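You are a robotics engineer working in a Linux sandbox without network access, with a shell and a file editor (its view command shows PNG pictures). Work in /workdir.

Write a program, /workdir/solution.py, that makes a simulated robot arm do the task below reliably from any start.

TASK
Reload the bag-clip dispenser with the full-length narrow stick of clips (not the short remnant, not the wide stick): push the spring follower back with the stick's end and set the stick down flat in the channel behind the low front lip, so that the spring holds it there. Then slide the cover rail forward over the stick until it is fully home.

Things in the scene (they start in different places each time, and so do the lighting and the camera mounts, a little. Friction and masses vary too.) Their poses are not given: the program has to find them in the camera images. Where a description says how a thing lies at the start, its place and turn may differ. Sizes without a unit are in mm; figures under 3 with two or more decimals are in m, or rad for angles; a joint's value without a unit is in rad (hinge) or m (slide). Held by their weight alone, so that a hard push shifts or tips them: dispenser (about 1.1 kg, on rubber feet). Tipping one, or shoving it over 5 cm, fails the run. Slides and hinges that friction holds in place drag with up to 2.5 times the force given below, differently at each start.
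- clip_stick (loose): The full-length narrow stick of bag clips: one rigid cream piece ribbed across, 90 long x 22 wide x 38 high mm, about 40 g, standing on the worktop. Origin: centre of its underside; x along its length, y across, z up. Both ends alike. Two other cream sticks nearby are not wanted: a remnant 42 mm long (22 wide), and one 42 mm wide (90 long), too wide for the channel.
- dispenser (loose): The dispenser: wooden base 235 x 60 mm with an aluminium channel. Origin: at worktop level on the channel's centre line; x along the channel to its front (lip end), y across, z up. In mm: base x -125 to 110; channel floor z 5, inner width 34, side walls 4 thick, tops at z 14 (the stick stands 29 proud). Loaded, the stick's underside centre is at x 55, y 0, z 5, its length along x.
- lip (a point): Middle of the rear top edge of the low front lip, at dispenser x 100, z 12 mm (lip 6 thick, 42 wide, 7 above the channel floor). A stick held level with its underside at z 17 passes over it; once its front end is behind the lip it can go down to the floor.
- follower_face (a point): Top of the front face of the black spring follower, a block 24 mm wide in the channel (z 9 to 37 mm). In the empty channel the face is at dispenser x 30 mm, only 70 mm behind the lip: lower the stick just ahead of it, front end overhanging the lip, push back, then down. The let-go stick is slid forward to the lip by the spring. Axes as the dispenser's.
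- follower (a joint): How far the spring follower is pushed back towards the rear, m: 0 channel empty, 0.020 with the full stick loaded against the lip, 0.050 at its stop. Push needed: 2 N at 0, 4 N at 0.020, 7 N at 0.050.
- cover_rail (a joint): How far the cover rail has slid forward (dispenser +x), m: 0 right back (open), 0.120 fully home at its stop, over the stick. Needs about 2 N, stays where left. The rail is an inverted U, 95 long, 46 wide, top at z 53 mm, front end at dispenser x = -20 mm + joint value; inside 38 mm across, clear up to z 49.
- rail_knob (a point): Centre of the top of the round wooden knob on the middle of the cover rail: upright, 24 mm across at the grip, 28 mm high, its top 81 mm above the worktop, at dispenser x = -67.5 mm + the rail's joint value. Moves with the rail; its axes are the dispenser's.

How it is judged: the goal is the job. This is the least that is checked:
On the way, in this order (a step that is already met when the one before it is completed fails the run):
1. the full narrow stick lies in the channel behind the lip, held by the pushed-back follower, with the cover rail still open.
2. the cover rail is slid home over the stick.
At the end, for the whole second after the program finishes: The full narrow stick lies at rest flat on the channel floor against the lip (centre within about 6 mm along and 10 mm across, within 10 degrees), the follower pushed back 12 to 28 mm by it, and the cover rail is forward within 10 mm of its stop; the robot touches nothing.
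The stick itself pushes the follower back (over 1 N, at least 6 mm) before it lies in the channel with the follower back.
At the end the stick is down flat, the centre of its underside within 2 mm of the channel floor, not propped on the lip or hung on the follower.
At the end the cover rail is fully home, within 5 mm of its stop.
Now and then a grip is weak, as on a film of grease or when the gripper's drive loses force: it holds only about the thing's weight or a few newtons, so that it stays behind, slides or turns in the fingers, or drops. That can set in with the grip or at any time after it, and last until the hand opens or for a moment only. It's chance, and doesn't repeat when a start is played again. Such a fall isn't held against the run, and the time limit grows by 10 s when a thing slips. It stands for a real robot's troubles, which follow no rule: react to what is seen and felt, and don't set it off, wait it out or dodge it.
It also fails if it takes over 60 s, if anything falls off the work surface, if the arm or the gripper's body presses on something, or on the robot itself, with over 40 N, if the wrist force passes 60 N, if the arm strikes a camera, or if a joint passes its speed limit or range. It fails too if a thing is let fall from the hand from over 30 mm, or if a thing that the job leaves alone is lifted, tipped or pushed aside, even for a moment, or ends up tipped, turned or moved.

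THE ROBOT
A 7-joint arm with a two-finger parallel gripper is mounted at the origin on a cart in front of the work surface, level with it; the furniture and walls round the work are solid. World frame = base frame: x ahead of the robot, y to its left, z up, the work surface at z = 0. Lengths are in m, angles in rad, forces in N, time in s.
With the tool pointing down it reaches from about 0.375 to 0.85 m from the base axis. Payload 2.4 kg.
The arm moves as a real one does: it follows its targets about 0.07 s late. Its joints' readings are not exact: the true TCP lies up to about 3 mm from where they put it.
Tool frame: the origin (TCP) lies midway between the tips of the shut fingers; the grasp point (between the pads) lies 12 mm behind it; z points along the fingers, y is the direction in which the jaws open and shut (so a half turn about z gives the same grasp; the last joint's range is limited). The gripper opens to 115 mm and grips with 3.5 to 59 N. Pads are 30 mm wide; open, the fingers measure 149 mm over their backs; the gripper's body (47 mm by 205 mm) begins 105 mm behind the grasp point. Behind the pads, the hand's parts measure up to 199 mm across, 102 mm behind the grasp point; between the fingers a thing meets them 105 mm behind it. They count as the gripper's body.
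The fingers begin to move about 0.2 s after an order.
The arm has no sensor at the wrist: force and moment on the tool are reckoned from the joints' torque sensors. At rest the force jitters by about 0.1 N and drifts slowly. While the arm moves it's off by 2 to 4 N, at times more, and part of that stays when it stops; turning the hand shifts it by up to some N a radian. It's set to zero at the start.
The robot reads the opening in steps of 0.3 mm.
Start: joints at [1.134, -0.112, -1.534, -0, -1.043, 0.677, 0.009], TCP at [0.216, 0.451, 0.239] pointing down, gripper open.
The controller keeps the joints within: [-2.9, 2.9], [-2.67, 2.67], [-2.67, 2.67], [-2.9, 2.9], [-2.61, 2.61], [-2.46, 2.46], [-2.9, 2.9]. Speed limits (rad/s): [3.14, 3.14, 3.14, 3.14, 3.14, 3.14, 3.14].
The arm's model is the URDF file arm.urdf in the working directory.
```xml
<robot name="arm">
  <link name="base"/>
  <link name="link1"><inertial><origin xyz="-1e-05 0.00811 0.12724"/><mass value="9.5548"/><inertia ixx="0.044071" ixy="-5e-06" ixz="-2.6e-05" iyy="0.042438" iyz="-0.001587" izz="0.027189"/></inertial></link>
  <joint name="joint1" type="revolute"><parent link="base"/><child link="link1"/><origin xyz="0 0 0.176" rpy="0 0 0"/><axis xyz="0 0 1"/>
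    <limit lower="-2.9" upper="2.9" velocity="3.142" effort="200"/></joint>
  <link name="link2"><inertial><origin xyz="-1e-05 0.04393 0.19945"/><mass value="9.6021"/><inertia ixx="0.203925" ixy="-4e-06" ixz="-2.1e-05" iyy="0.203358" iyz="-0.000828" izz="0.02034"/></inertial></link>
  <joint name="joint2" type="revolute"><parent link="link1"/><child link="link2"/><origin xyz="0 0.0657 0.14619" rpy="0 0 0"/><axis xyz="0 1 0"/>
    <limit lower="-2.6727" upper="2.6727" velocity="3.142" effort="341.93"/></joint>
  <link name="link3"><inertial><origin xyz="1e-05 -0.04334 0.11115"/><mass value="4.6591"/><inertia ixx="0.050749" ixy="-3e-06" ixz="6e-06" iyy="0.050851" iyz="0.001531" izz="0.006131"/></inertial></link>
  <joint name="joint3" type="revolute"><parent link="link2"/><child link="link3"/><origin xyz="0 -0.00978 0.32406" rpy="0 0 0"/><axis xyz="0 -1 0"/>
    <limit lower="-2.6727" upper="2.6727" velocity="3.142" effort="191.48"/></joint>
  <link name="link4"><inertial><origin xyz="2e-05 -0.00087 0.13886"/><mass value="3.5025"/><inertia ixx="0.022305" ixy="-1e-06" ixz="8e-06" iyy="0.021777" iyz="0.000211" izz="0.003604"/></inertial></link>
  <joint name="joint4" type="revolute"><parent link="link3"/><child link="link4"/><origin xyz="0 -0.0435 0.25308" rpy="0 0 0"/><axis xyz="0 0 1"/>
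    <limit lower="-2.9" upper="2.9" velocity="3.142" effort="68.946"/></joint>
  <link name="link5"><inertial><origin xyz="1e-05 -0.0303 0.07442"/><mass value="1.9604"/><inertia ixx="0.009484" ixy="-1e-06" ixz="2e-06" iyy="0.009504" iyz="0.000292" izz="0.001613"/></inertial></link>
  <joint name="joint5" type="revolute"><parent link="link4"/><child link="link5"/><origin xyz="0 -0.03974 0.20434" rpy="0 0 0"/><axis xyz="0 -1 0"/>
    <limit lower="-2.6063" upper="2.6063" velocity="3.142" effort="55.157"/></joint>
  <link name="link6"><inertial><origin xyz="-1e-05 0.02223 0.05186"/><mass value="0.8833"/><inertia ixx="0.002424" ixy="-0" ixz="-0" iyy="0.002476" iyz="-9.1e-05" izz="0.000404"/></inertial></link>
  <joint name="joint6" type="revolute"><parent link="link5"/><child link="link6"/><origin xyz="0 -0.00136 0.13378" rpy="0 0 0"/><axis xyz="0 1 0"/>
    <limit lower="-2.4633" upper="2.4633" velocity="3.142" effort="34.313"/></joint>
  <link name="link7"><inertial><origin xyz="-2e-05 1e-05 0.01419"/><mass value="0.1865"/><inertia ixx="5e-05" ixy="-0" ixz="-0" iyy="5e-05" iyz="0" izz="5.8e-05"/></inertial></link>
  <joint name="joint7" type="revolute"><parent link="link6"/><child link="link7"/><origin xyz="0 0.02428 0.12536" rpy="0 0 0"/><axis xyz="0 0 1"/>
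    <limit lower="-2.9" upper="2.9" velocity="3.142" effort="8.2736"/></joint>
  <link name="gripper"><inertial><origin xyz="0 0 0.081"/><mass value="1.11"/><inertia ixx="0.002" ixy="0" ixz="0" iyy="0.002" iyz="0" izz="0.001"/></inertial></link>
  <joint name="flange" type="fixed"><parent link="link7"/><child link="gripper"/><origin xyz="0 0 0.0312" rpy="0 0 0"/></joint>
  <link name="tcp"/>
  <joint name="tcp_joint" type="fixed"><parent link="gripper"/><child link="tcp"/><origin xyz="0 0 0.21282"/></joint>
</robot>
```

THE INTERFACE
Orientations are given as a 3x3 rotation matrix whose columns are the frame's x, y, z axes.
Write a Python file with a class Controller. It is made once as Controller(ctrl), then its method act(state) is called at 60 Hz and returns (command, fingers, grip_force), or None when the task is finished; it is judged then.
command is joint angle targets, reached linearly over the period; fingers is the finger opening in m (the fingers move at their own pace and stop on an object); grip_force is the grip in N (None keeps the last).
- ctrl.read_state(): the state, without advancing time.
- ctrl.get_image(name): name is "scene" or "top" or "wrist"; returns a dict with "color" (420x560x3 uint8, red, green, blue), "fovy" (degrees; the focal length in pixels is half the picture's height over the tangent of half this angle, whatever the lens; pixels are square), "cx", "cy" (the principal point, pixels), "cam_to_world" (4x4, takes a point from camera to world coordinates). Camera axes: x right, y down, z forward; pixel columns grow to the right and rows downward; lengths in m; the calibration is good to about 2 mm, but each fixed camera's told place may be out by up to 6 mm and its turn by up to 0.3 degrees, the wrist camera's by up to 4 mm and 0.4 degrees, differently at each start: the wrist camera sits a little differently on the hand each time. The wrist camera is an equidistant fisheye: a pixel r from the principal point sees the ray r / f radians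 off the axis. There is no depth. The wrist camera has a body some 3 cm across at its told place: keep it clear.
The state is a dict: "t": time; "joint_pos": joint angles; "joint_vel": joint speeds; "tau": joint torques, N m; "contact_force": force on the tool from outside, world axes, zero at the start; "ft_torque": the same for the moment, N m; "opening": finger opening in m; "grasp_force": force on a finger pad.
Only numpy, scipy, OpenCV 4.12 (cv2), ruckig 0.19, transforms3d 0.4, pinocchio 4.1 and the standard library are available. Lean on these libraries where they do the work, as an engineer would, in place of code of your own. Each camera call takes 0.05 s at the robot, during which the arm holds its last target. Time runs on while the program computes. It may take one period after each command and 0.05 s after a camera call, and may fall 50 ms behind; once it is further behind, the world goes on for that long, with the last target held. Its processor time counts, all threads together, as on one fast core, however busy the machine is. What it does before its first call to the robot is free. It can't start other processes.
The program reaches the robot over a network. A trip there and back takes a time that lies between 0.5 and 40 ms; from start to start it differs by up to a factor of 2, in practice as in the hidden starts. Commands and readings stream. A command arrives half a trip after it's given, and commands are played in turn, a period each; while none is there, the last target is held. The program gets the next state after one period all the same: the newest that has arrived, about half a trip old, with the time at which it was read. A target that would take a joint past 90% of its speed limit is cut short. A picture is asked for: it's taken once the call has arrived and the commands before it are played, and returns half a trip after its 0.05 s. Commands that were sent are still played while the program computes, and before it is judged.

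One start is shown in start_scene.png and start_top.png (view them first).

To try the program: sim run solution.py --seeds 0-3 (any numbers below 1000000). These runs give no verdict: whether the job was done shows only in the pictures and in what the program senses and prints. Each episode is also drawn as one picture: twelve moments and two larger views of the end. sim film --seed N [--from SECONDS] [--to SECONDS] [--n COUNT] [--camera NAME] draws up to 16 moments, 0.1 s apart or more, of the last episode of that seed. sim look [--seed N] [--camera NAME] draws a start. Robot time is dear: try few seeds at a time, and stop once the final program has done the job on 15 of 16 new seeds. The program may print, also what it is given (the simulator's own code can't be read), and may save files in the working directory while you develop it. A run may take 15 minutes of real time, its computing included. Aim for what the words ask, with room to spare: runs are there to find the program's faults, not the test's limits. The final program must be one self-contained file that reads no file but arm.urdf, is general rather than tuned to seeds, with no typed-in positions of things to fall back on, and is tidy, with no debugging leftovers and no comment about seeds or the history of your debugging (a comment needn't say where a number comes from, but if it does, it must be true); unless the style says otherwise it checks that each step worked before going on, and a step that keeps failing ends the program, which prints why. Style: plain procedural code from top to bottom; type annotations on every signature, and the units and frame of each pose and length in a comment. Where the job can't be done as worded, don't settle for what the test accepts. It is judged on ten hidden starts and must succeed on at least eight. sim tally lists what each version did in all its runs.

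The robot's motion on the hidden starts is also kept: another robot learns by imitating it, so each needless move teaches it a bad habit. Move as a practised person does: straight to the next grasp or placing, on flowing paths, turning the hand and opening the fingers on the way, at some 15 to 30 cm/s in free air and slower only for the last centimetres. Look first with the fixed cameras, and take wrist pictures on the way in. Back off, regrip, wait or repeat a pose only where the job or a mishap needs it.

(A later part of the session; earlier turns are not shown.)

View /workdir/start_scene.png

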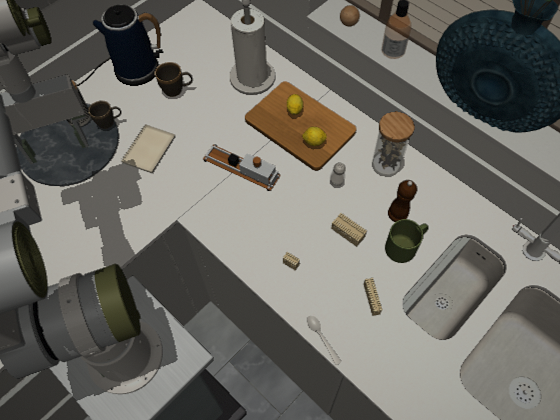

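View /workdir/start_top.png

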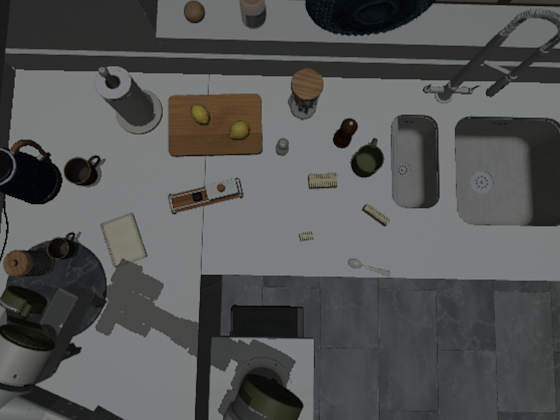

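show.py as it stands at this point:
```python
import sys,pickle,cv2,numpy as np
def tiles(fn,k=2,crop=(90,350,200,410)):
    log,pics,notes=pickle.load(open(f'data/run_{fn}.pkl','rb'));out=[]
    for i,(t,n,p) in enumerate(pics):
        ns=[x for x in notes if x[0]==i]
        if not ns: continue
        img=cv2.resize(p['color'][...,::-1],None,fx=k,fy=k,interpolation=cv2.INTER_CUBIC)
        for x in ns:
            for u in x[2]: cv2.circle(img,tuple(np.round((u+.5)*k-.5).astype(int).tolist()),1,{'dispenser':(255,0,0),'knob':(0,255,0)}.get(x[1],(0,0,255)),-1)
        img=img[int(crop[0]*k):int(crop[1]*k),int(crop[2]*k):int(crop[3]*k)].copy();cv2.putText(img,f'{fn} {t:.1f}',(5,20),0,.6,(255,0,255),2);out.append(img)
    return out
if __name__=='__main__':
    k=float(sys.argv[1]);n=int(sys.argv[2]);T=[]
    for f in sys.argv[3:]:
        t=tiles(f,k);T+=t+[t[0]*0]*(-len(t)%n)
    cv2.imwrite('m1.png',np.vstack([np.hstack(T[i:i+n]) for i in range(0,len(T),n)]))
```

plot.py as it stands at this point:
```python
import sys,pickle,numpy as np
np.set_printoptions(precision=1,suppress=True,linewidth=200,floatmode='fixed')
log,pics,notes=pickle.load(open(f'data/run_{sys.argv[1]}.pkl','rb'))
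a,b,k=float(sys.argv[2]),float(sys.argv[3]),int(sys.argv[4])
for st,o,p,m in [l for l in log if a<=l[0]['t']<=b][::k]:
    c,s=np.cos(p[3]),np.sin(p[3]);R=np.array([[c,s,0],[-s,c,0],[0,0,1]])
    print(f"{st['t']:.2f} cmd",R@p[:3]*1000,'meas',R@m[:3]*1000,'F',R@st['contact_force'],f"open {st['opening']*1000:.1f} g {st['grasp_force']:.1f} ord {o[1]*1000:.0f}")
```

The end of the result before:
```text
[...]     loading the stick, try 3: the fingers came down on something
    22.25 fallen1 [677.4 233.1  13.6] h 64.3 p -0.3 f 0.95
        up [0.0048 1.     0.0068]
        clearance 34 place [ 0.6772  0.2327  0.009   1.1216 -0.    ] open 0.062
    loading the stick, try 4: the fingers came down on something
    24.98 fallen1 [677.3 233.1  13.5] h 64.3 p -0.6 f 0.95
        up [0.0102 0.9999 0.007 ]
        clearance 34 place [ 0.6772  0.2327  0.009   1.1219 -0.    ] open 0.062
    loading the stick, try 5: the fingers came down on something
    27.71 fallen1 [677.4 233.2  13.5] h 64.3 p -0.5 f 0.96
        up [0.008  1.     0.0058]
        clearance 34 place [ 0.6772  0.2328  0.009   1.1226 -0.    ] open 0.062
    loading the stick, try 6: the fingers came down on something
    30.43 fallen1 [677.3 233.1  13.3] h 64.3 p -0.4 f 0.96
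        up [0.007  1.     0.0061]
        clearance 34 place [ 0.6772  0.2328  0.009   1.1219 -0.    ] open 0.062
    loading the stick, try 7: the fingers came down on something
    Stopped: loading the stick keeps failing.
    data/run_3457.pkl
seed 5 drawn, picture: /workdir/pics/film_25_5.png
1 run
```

```bash
cd /workdir; python - <<'E'
from show import *
a=tiles('2576',2,(20,360,160,440));b=tiles('3457',2,(20,360,160,440))
cv2.imwrite('m1.png',np.vstack([np.hstack([a[2],a[4],a[-8],a[-7]]),np.hstack([b[0],b[1],b[2],b[-1]])]))
E
python plot.py 3457 3.9 4.7 4; python plot.py 3457 17 18.4 4
```

View /workdir/m1.png

View /workdir/pics/film_25_5.png

```text
3.90 cmd [652.6 -61.7  42.0] meas [653.2 -61.3  59.3] F [ 2.7 -0.4 -0.7] open 52.0 g 0.0 ord 52
3.97 cmd [652.6 -61.7  32.2] meas [651.8 -61.3  47.2] F [ 1.8 -0.5  1.0] open 52.0 g 0.0 ord 52
4.03 cmd [652.6 -61.7  24.3] meas [652.0 -61.4  36.6] F [ 3.5 -1.3  0.5] open 52.0 g 0.0 ord 52
4.10 cmd [652.6 -61.7  19.2] meas [651.9 -61.4  27.3] F [ 3.0 -1.0  0.3] open 52.0 g 0.0 ord 0
4.17 cmd [652.6 -61.7  16.8] meas [651.3 -61.4  20.0] F [ 2.4 -1.1 -0.6] open 52.0 g 0.0 ord 0
4.23 cmd [652.6 -61.7  16.0] meas [650.9 -61.4  15.9] F [ 2.4 -1.3 -1.0] open 52.0 g 0.0 ord 0
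4.30 cmd [652.6 -61.7  16.0] meas [651.7 -61.5  15.2] F [ 1.9 -1.3 -0.5] open 52.0 g 0.0 ord 0
4.37 cmd [652.6 -61.7  16.0] meas [652.9 -61.6  16.0] F [ 2.7 -0.9  1.0] open 49.9 g 0.0 ord 0
4.43 cmd [652.6 -61.7  16.0] meas [653.0 -61.6  15.8] F [ 3.7 -1.1  1.1] open 43.4 g 0.0 ord 0
4.50 cmd [652.6 -61.7  16.0] meas [652.2 -61.6  15.3] F [ 2.5 -0.1  0.4] open 35.6 g 0.0 ord 0
4.57 cmd [652.6 -61.7  16.0] meas [652.9 -61.7  15.8] F [ 3.1 -0.9  0.8] open 27.4 g 0.0 ord 0
17.01 cmd [ 504.6 -511.2  104.1] meas [ 506.8 -507.5  105.0] F [-0.3 -0.3  0.3] open 61.9 g 0.0 ord 62
17.07 cmd [ 501.1 -514.8  103.7] meas [ 502.8 -512.4  104.5] F [-0.9  0.2 -0.6] open 61.9 g 0.0 ord 62
17.14 cmd [ 500.8 -515.1  102.0] meas [ 502.3 -513.3  104.3] F [-0.9 -0.3  0.7] open 61.9 g 0.0 ord 62
17.21 cmd [ 500.8 -515.1   98.1] meas [ 502.4 -513.6  104.1] F [0.4 0.0 0.1] open 61.9 g 0.0 ord 62
17.27 cmd [ 500.8 -515.1   91.1] meas [ 502.5 -514.1  103.4] F [-0.1  0.0  0.4] open 61.9 g 0.0 ord 62
17.34 cmd [ 500.8 -515.1   81.9] meas [ 503.8 -516.0  100.6] F [ 0.1 -0.5  1.5] open 61.9 g 0.0 ord 62
17.41 cmd [ 500.8 -515.1   71.5] meas [ 504.4 -517.1   92.8] F [-0.1 -1.5  1.7] open 61.9 g 0.0 ord 62
17.48 cmd [ 500.8 -515.1   60.9] meas [ 502.7 -515.8   80.3] F [ 0.0  0.2 -0.0] open 61.9 g 0.0 ord 62
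17.54 cmd [ 500.8 -515.1   50.2] meas [ 500.8 -514.3   66.7] F [-1.1 -0.5 -0.5] open 61.9 g 0.0 ord 62
17.61 cmd [ 500.8 -515.1   39.5] meas [ 500.2 -513.9   54.7] F [-0.3  0.5 -0.8] open 61.9 g 0.0 ord 62
17.68 cmd [ 500.8 -515.1   29.3] meas [ 500.4 -514.4   44.2] F [-0.4 -0.2 -0.9] open 61.9 g 0.0 ord 62
17.74 cmd [ 500.8 -515.1   20.4] meas [ 500.8 -514.8   34.2] F [-1.1 -1.1 -0.5] open 61.9 g 0.0 ord 62
17.81 cmd [ 500.8 -515.1   15.3] meas [ 500.7 -514.7   24.3] F [-2.9  4.5 26.0] open 61.9 g 17.8 ord 62
17.88 cmd [ 500.8 -515.0   16.1] meas [ 501.5 -515.4   24.2] F [-7.7  9.3 38.3] open 61.9 g 19.7 ord 62
17.94 cmd [ 500.6 -514.7   19.3] meas [ 501.5 -515.4   24.2] F [-7.3 10.3 40.4] open 61.9 g 20.6 ord 62
18.01 cmd [ 500.3 -514.2   23.9] meas [ 501.5 -515.5   24.2] F [-7.5  9.6 39.9] open 61.9 g 20.5 ord 62
18.07 cmd [ 500.2 -513.9   27.5] meas [ 501.5 -515.4   24.2] F [-5.3  6.3 25.1] open 61.9 g 13.2 ord 62
18.14 cmd [ 500.2 -513.9   29.0] meas [ 501.4 -515.4   24.3] F [-1.8  1.1  7.9] open 61.9 g 4.3 ord 62
18.21 cmd [ 500.1 -513.9   29.2] meas [ 501.4 -515.3   24.4] F [-0.1 -0.9  0.7] open 61.9 g 0.6 ord 62
18.27 cmd [ 500.1 -513.9   29.2] meas [ 501.0 -515.1   24.4] F [ 0.1 -1.7  0.8] open 61.9 g 0.6 ord 62
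18.34 cmd [ 500.1 -513.9   29.2] meas [ 500.2 -514.4   24.5] F [ 0.5 -1.1  0.6] open 61.9 g 0.3 ord 82
```

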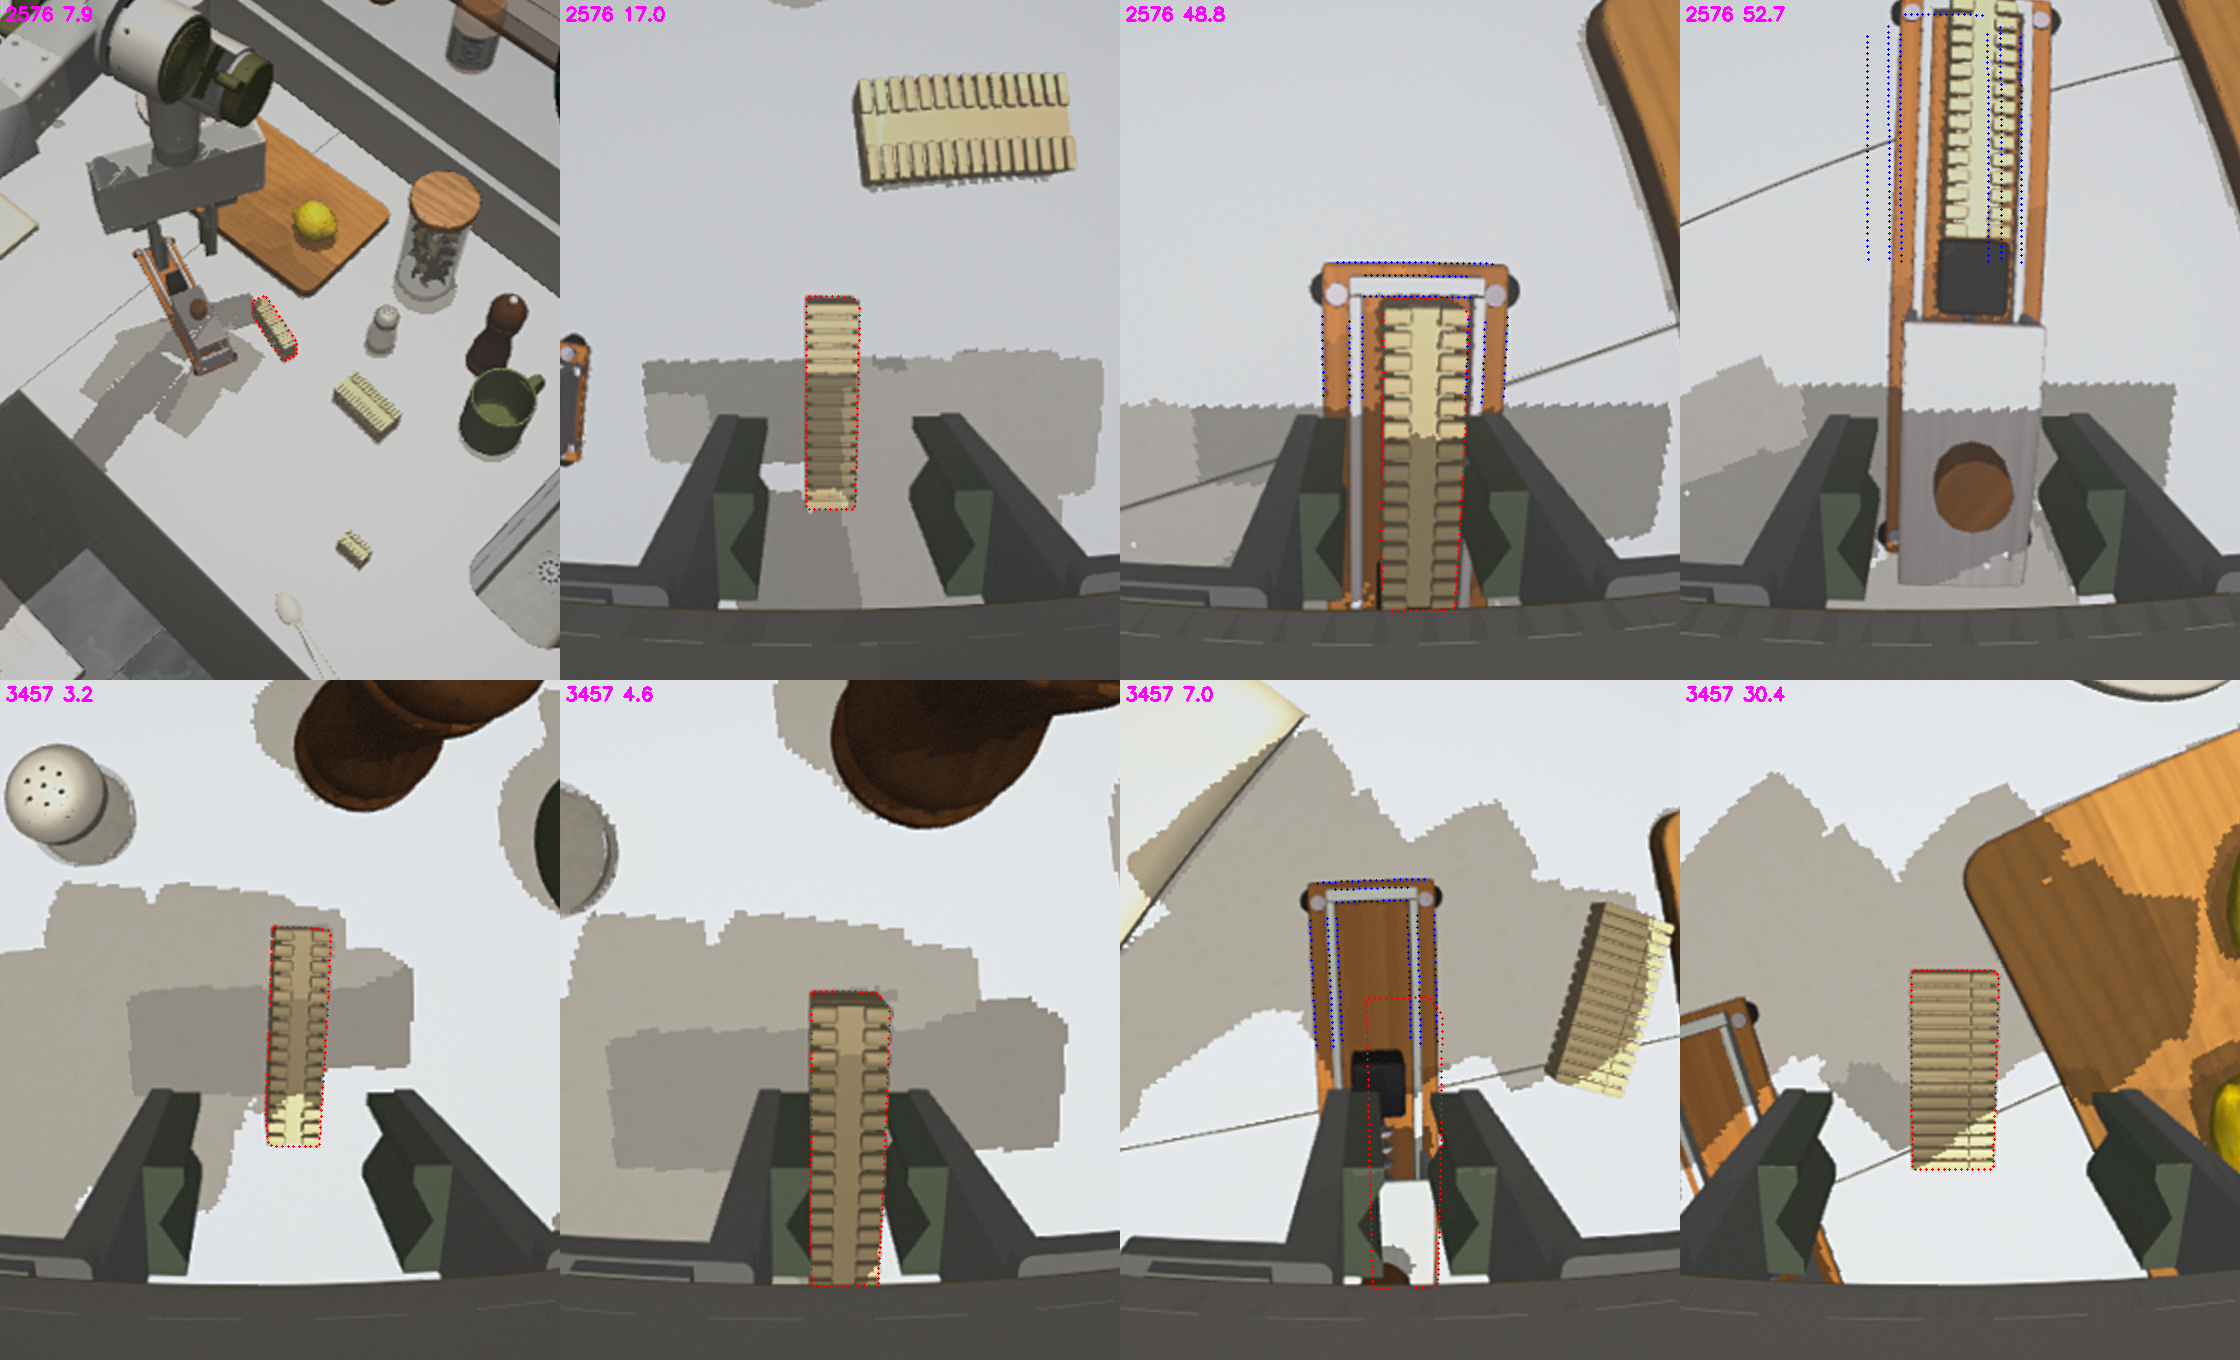

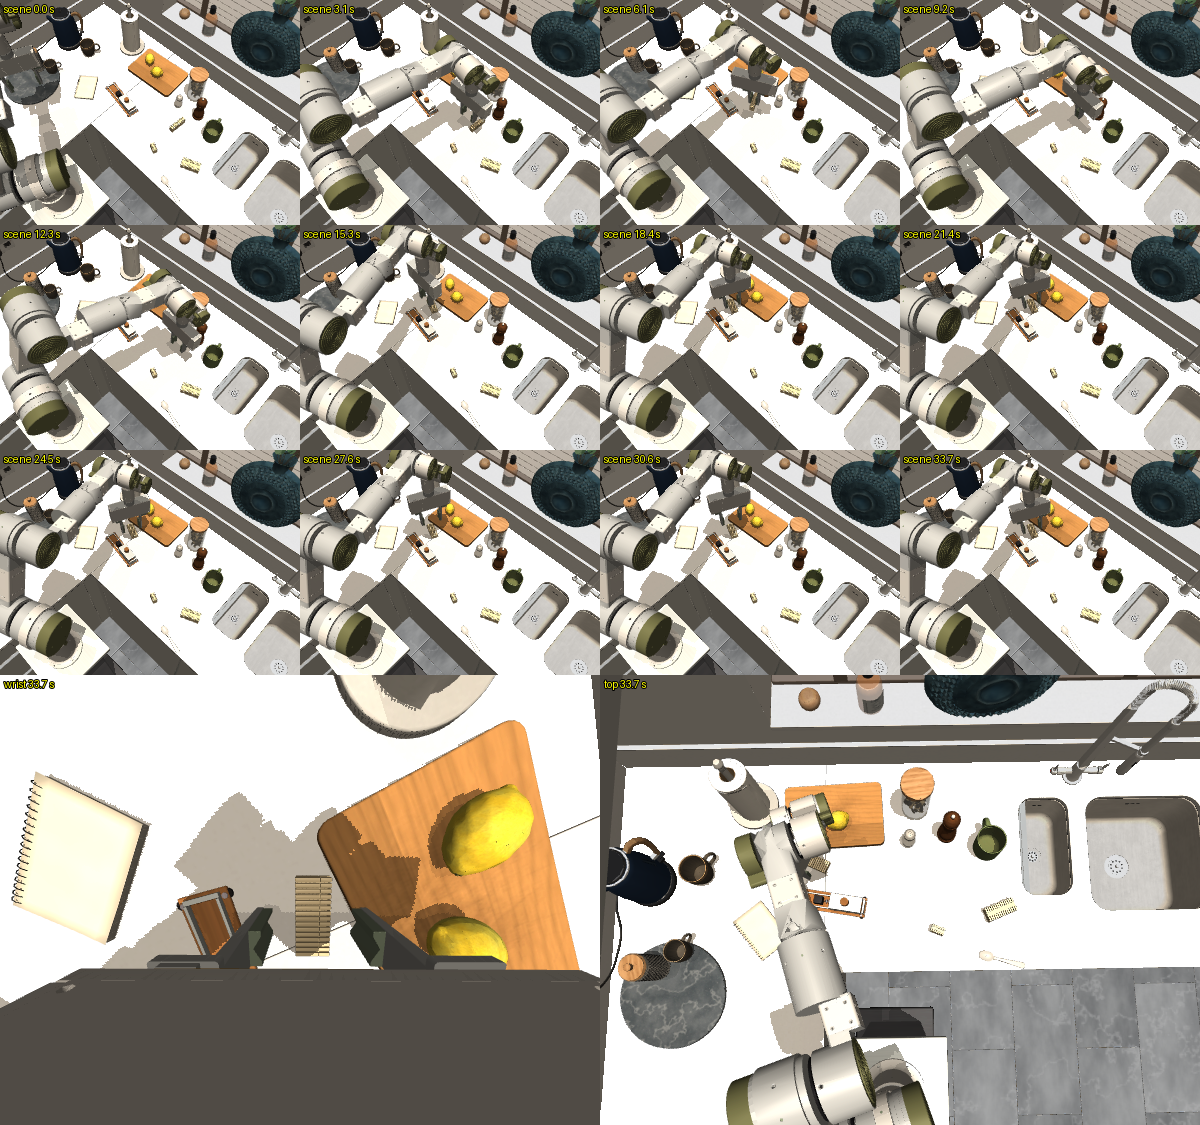

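```bash
cd /workdir; python plot.py 2576 47.6 52.3 6
```

```text
47.61 cmd [ 387.0 -517.7   24.3] meas [ 384.7 -517.3   30.1] F [ 1.5 -0.5  0.6] open 22.9 g 0.0 ord 23
47.71 cmd [ 387.0 -517.7   21.7] meas [ 384.4 -517.6   26.3] F [ 0.5 -0.8 -1.0] open 22.9 g 0.0 ord 23
47.81 cmd [ 387.0 -517.7   20.2] meas [ 384.7 -517.6   22.2] F [ 1.1 -1.5 -0.1] open 22.9 g 0.0 ord 23
47.91 cmd [ 387.0 -517.7   19.8] meas [ 384.6 -517.8   20.1] F [ 1.1 -0.5 -0.1] open 22.9 g 0.1 ord 23
48.01 cmd [ 387.0 -517.7   19.4] meas [ 384.9 -517.9   19.8] F [ 0.9 -0.7  0.4] open 22.9 g 0.2 ord 23
48.11 cmd [ 387.0 -517.7   18.4] meas [ 385.5 -518.0   19.6] F [ 0.4 -0.2 -0.6] open 22.9 g 0.2 ord 23
48.21 cmd [ 387.0 -517.7   17.2] meas [ 386.1 -518.4   19.0] F [-0.1  0.5 -0.1] open 22.9 g 0.4 ord 23
48.31 cmd [ 387.0 -517.7   16.0] meas [ 386.4 -518.4   17.5] F [ 1.0 -0.1 -0.4] open 22.9 g 0.2 ord 23
48.41 cmd [ 387.0 -517.7   14.8] meas [ 386.4 -518.4   16.3] F [ 0.6 -0.3  4.4] open 22.9 g 2.7 ord 23
48.51 cmd [ 386.9 -517.8   14.1] meas [ 386.4 -518.4   16.3] F [0.2 0.2 8.8] open 22.9 g 4.4 ord 52
48.61 cmd [ 386.7 -518.1   15.2] meas [ 386.4 -518.4   16.3] F [-0.6  0.8 11.5] open 22.9 g 5.7 ord 52
48.71 cmd [ 386.4 -518.4   16.3] meas [ 386.4 -518.4   16.3] F [-0.6  0.8 11.4] open 22.9 g 5.7 ord 52
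48.81 cmd [ 386.4 -518.4   16.3] meas [ 386.4 -515.4   16.2] F [-1.2  9.5 17.3] open 29.8 g 8.4 ord 52
48.98 cmd [ 386.4 -518.4   17.0] meas [ 386.3 -512.8   16.4] F [-0.9 11.6 20.6] open 49.2 g 10.0 ord 52
49.08 cmd [ 386.4 -518.4   21.6] meas [ 386.3 -512.4   16.4] F [-1.2 13.0 21.5] open 51.6 g 10.5 ord 52
49.18 cmd [ 386.4 -518.4   32.3] meas [ 386.2 -513.0   16.5] F [0.6 5.6 4.5] open 52.0 g 2.2 ord 52
49.28 cmd [ 386.4 -518.4   46.0] meas [ 384.4 -514.8   21.9] F [-0.6 -1.8 -2.2] open 52.0 g 0.0 ord 52
49.38 cmd [ 386.4 -518.4   58.5] meas [ 387.2 -515.5   39.7] F [ 1.2 -0.2 -0.1] open 52.0 g 0.0 ord 52
49.48 cmd [ 386.4 -518.4   66.0] meas [ 387.7 -520.1   57.9] F [ 0.5 -2.4 -0.5] open 52.0 g 0.0 ord 52
49.58 cmd [ 386.4 -518.4   67.9] meas [ 388.5 -519.7   67.4] F [ 1.7 -1.5  0.3] open 52.0 g 0.0 ord 23
49.68 cmd [ 385.2 -518.3   66.3] meas [ 387.0 -519.0   68.4] F [ 0.4 -1.6 -0.1] open 52.0 g 0.0 ord 23
49.78 cmd [ 382.9 -518.0   63.0] meas [ 386.9 -518.2   67.7] F [ 0.8 -0.9 -0.1] open 52.0 g 0.0 ord 23
49.88 cmd [ 381.6 -517.9   61.1] meas [ 385.2 -517.5   65.5] F [ 1.0 -0.7  0.0] open 43.4 g 0.0 ord 23
49.98 cmd [ 381.5 -517.9   61.0] meas [ 381.6 -515.7   60.8] F [ 0.3 -0.6 -0.7] open 31.5 g 0.0 ord 23
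50.08 cmd [ 381.5 -517.9   61.0] meas [ 381.4 -516.5   60.7] F [ 0.5 -1.5 -0.4] open 24.3 g 0.0 ord 23
50.18 cmd [ 381.5 -517.9   61.0] meas [ 381.5 -517.0   61.2] F [ 0.2 -1.0 -0.1] open 23.3 g 0.0 ord 0
50.28 cmd [ 381.5 -517.9   61.0] meas [ 381.3 -517.2   61.2] F [ 0.3 -0.7 -0.6] open 22.9 g 0.0 ord 0
50.38 cmd [ 381.5 -517.9   61.0] meas [ 381.3 -517.4   61.3] F [ 0.6 -0.6 -1.3] open 22.9 g 0.0 ord 0
50.48 cmd [ 381.5 -517.9   61.0] meas [ 381.3 -517.5   61.1] F [ 0.7 -0.8 -1.5] open 18.1 g 0.0 ord 0
50.58 cmd [ 381.5 -517.9   61.0] meas [ 381.3 -517.6   61.0] F [ 0.7 -0.7 -1.3] open 6.5 g 0.0 ord 0
50.68 cmd [ 381.5 -517.9   60.9] meas [ 381.4 -517.7   61.0] F [ 0.7 -1.1 -1.5] open 0.7 g 0.0 ord 0
50.78 cmd [ 381.5 -517.9   60.1] meas [ 381.4 -517.7   61.0] F [ 0.5 -0.9 -1.6] open 0.3 g 0.0 ord 0
50.88 cmd [ 381.5 -517.9   57.9] meas [ 381.8 -518.2   60.8] F [ 0.6 -1.8 -1.9] open 0.3 g 0.0 ord 0
50.98 cmd [ 381.5 -517.9   55.0] meas [ 381.9 -518.4   59.7] F [ 0.5 -1.8 -1.2] open 0.3 g 0.0 ord 0
51.08 cmd [ 381.5 -517.9   52.0] meas [ 382.3 -519.0   58.3] F [ 0.6 -1.8 -0.4] open 0.3 g 0.0 ord 0
51.18 cmd [ 381.5 -517.9   49.0] meas [ 382.3 -519.0   54.8] F [ 1.6 -2.2 -0.2] open 0.3 g 0.0 ord 0
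51.28 cmd [ 381.5 -517.9   46.0] meas [ 381.6 -518.0   50.2] F [ 1.1 -0.6  0.7] open 0.3 g 0.0 ord 0
51.38 cmd [ 381.5 -517.9   43.5] meas [ 381.0 -518.4   46.9] F [-0.5 -0.9  2.8] open 0.3 g 0.8 ord 0
51.48 cmd [ 381.4 -517.9   43.3] meas [ 380.8 -518.2   45.5] F [-2.1 -0.0 11.5] open 0.3 g 5.6 ord 0
51.58 cmd [ 381.1 -518.0   47.4] meas [ 380.9 -518.2   45.5] F [-2.5  1.4 13.6] open 0.3 g 6.7 ord 0
51.68 cmd [ 381.1 -518.0   54.2] meas [ 380.8 -518.3   45.5] F [-1.4  1.5 12.3] open 0.3 g 6.1 ord 0
51.78 cmd [ 381.3 -517.9   60.8] meas [ 380.3 -517.3   46.4] F [ 0.4 -1.9 -1.2] open 0.3 g 0.0 ord 0
51.88 cmd [ 381.4 -517.9   64.5] meas [ 379.4 -516.2   53.9] F [ 0.9 -0.1 -0.4] open 0.3 g 0.0 ord 52
51.98 cmd [ 379.2 -517.9   64.9] meas [ 381.7 -519.3   62.7] F [ 1.5 -1.8 -0.1] open 0.3 g 0.0 ord 52
52.08 cmd [ 371.1 -517.9   64.7] meas [ 380.6 -518.6   64.7] F [ 1.2 -1.0 -1.2] open 0.7 g 0.0 ord 52
52.18 cmd [ 355.5 -517.9   64.2] meas [ 373.3 -518.8   66.5] F [ 1.9 -2.0  0.2] open 8.9 g 0.0 ord 52
52.28 cmd [ 334.9 -517.9   63.6] meas [ 357.2 -518.4   65.5] F [ 0.9 -1.3 -0.6] open 20.9 g 0.0 ord 52
```

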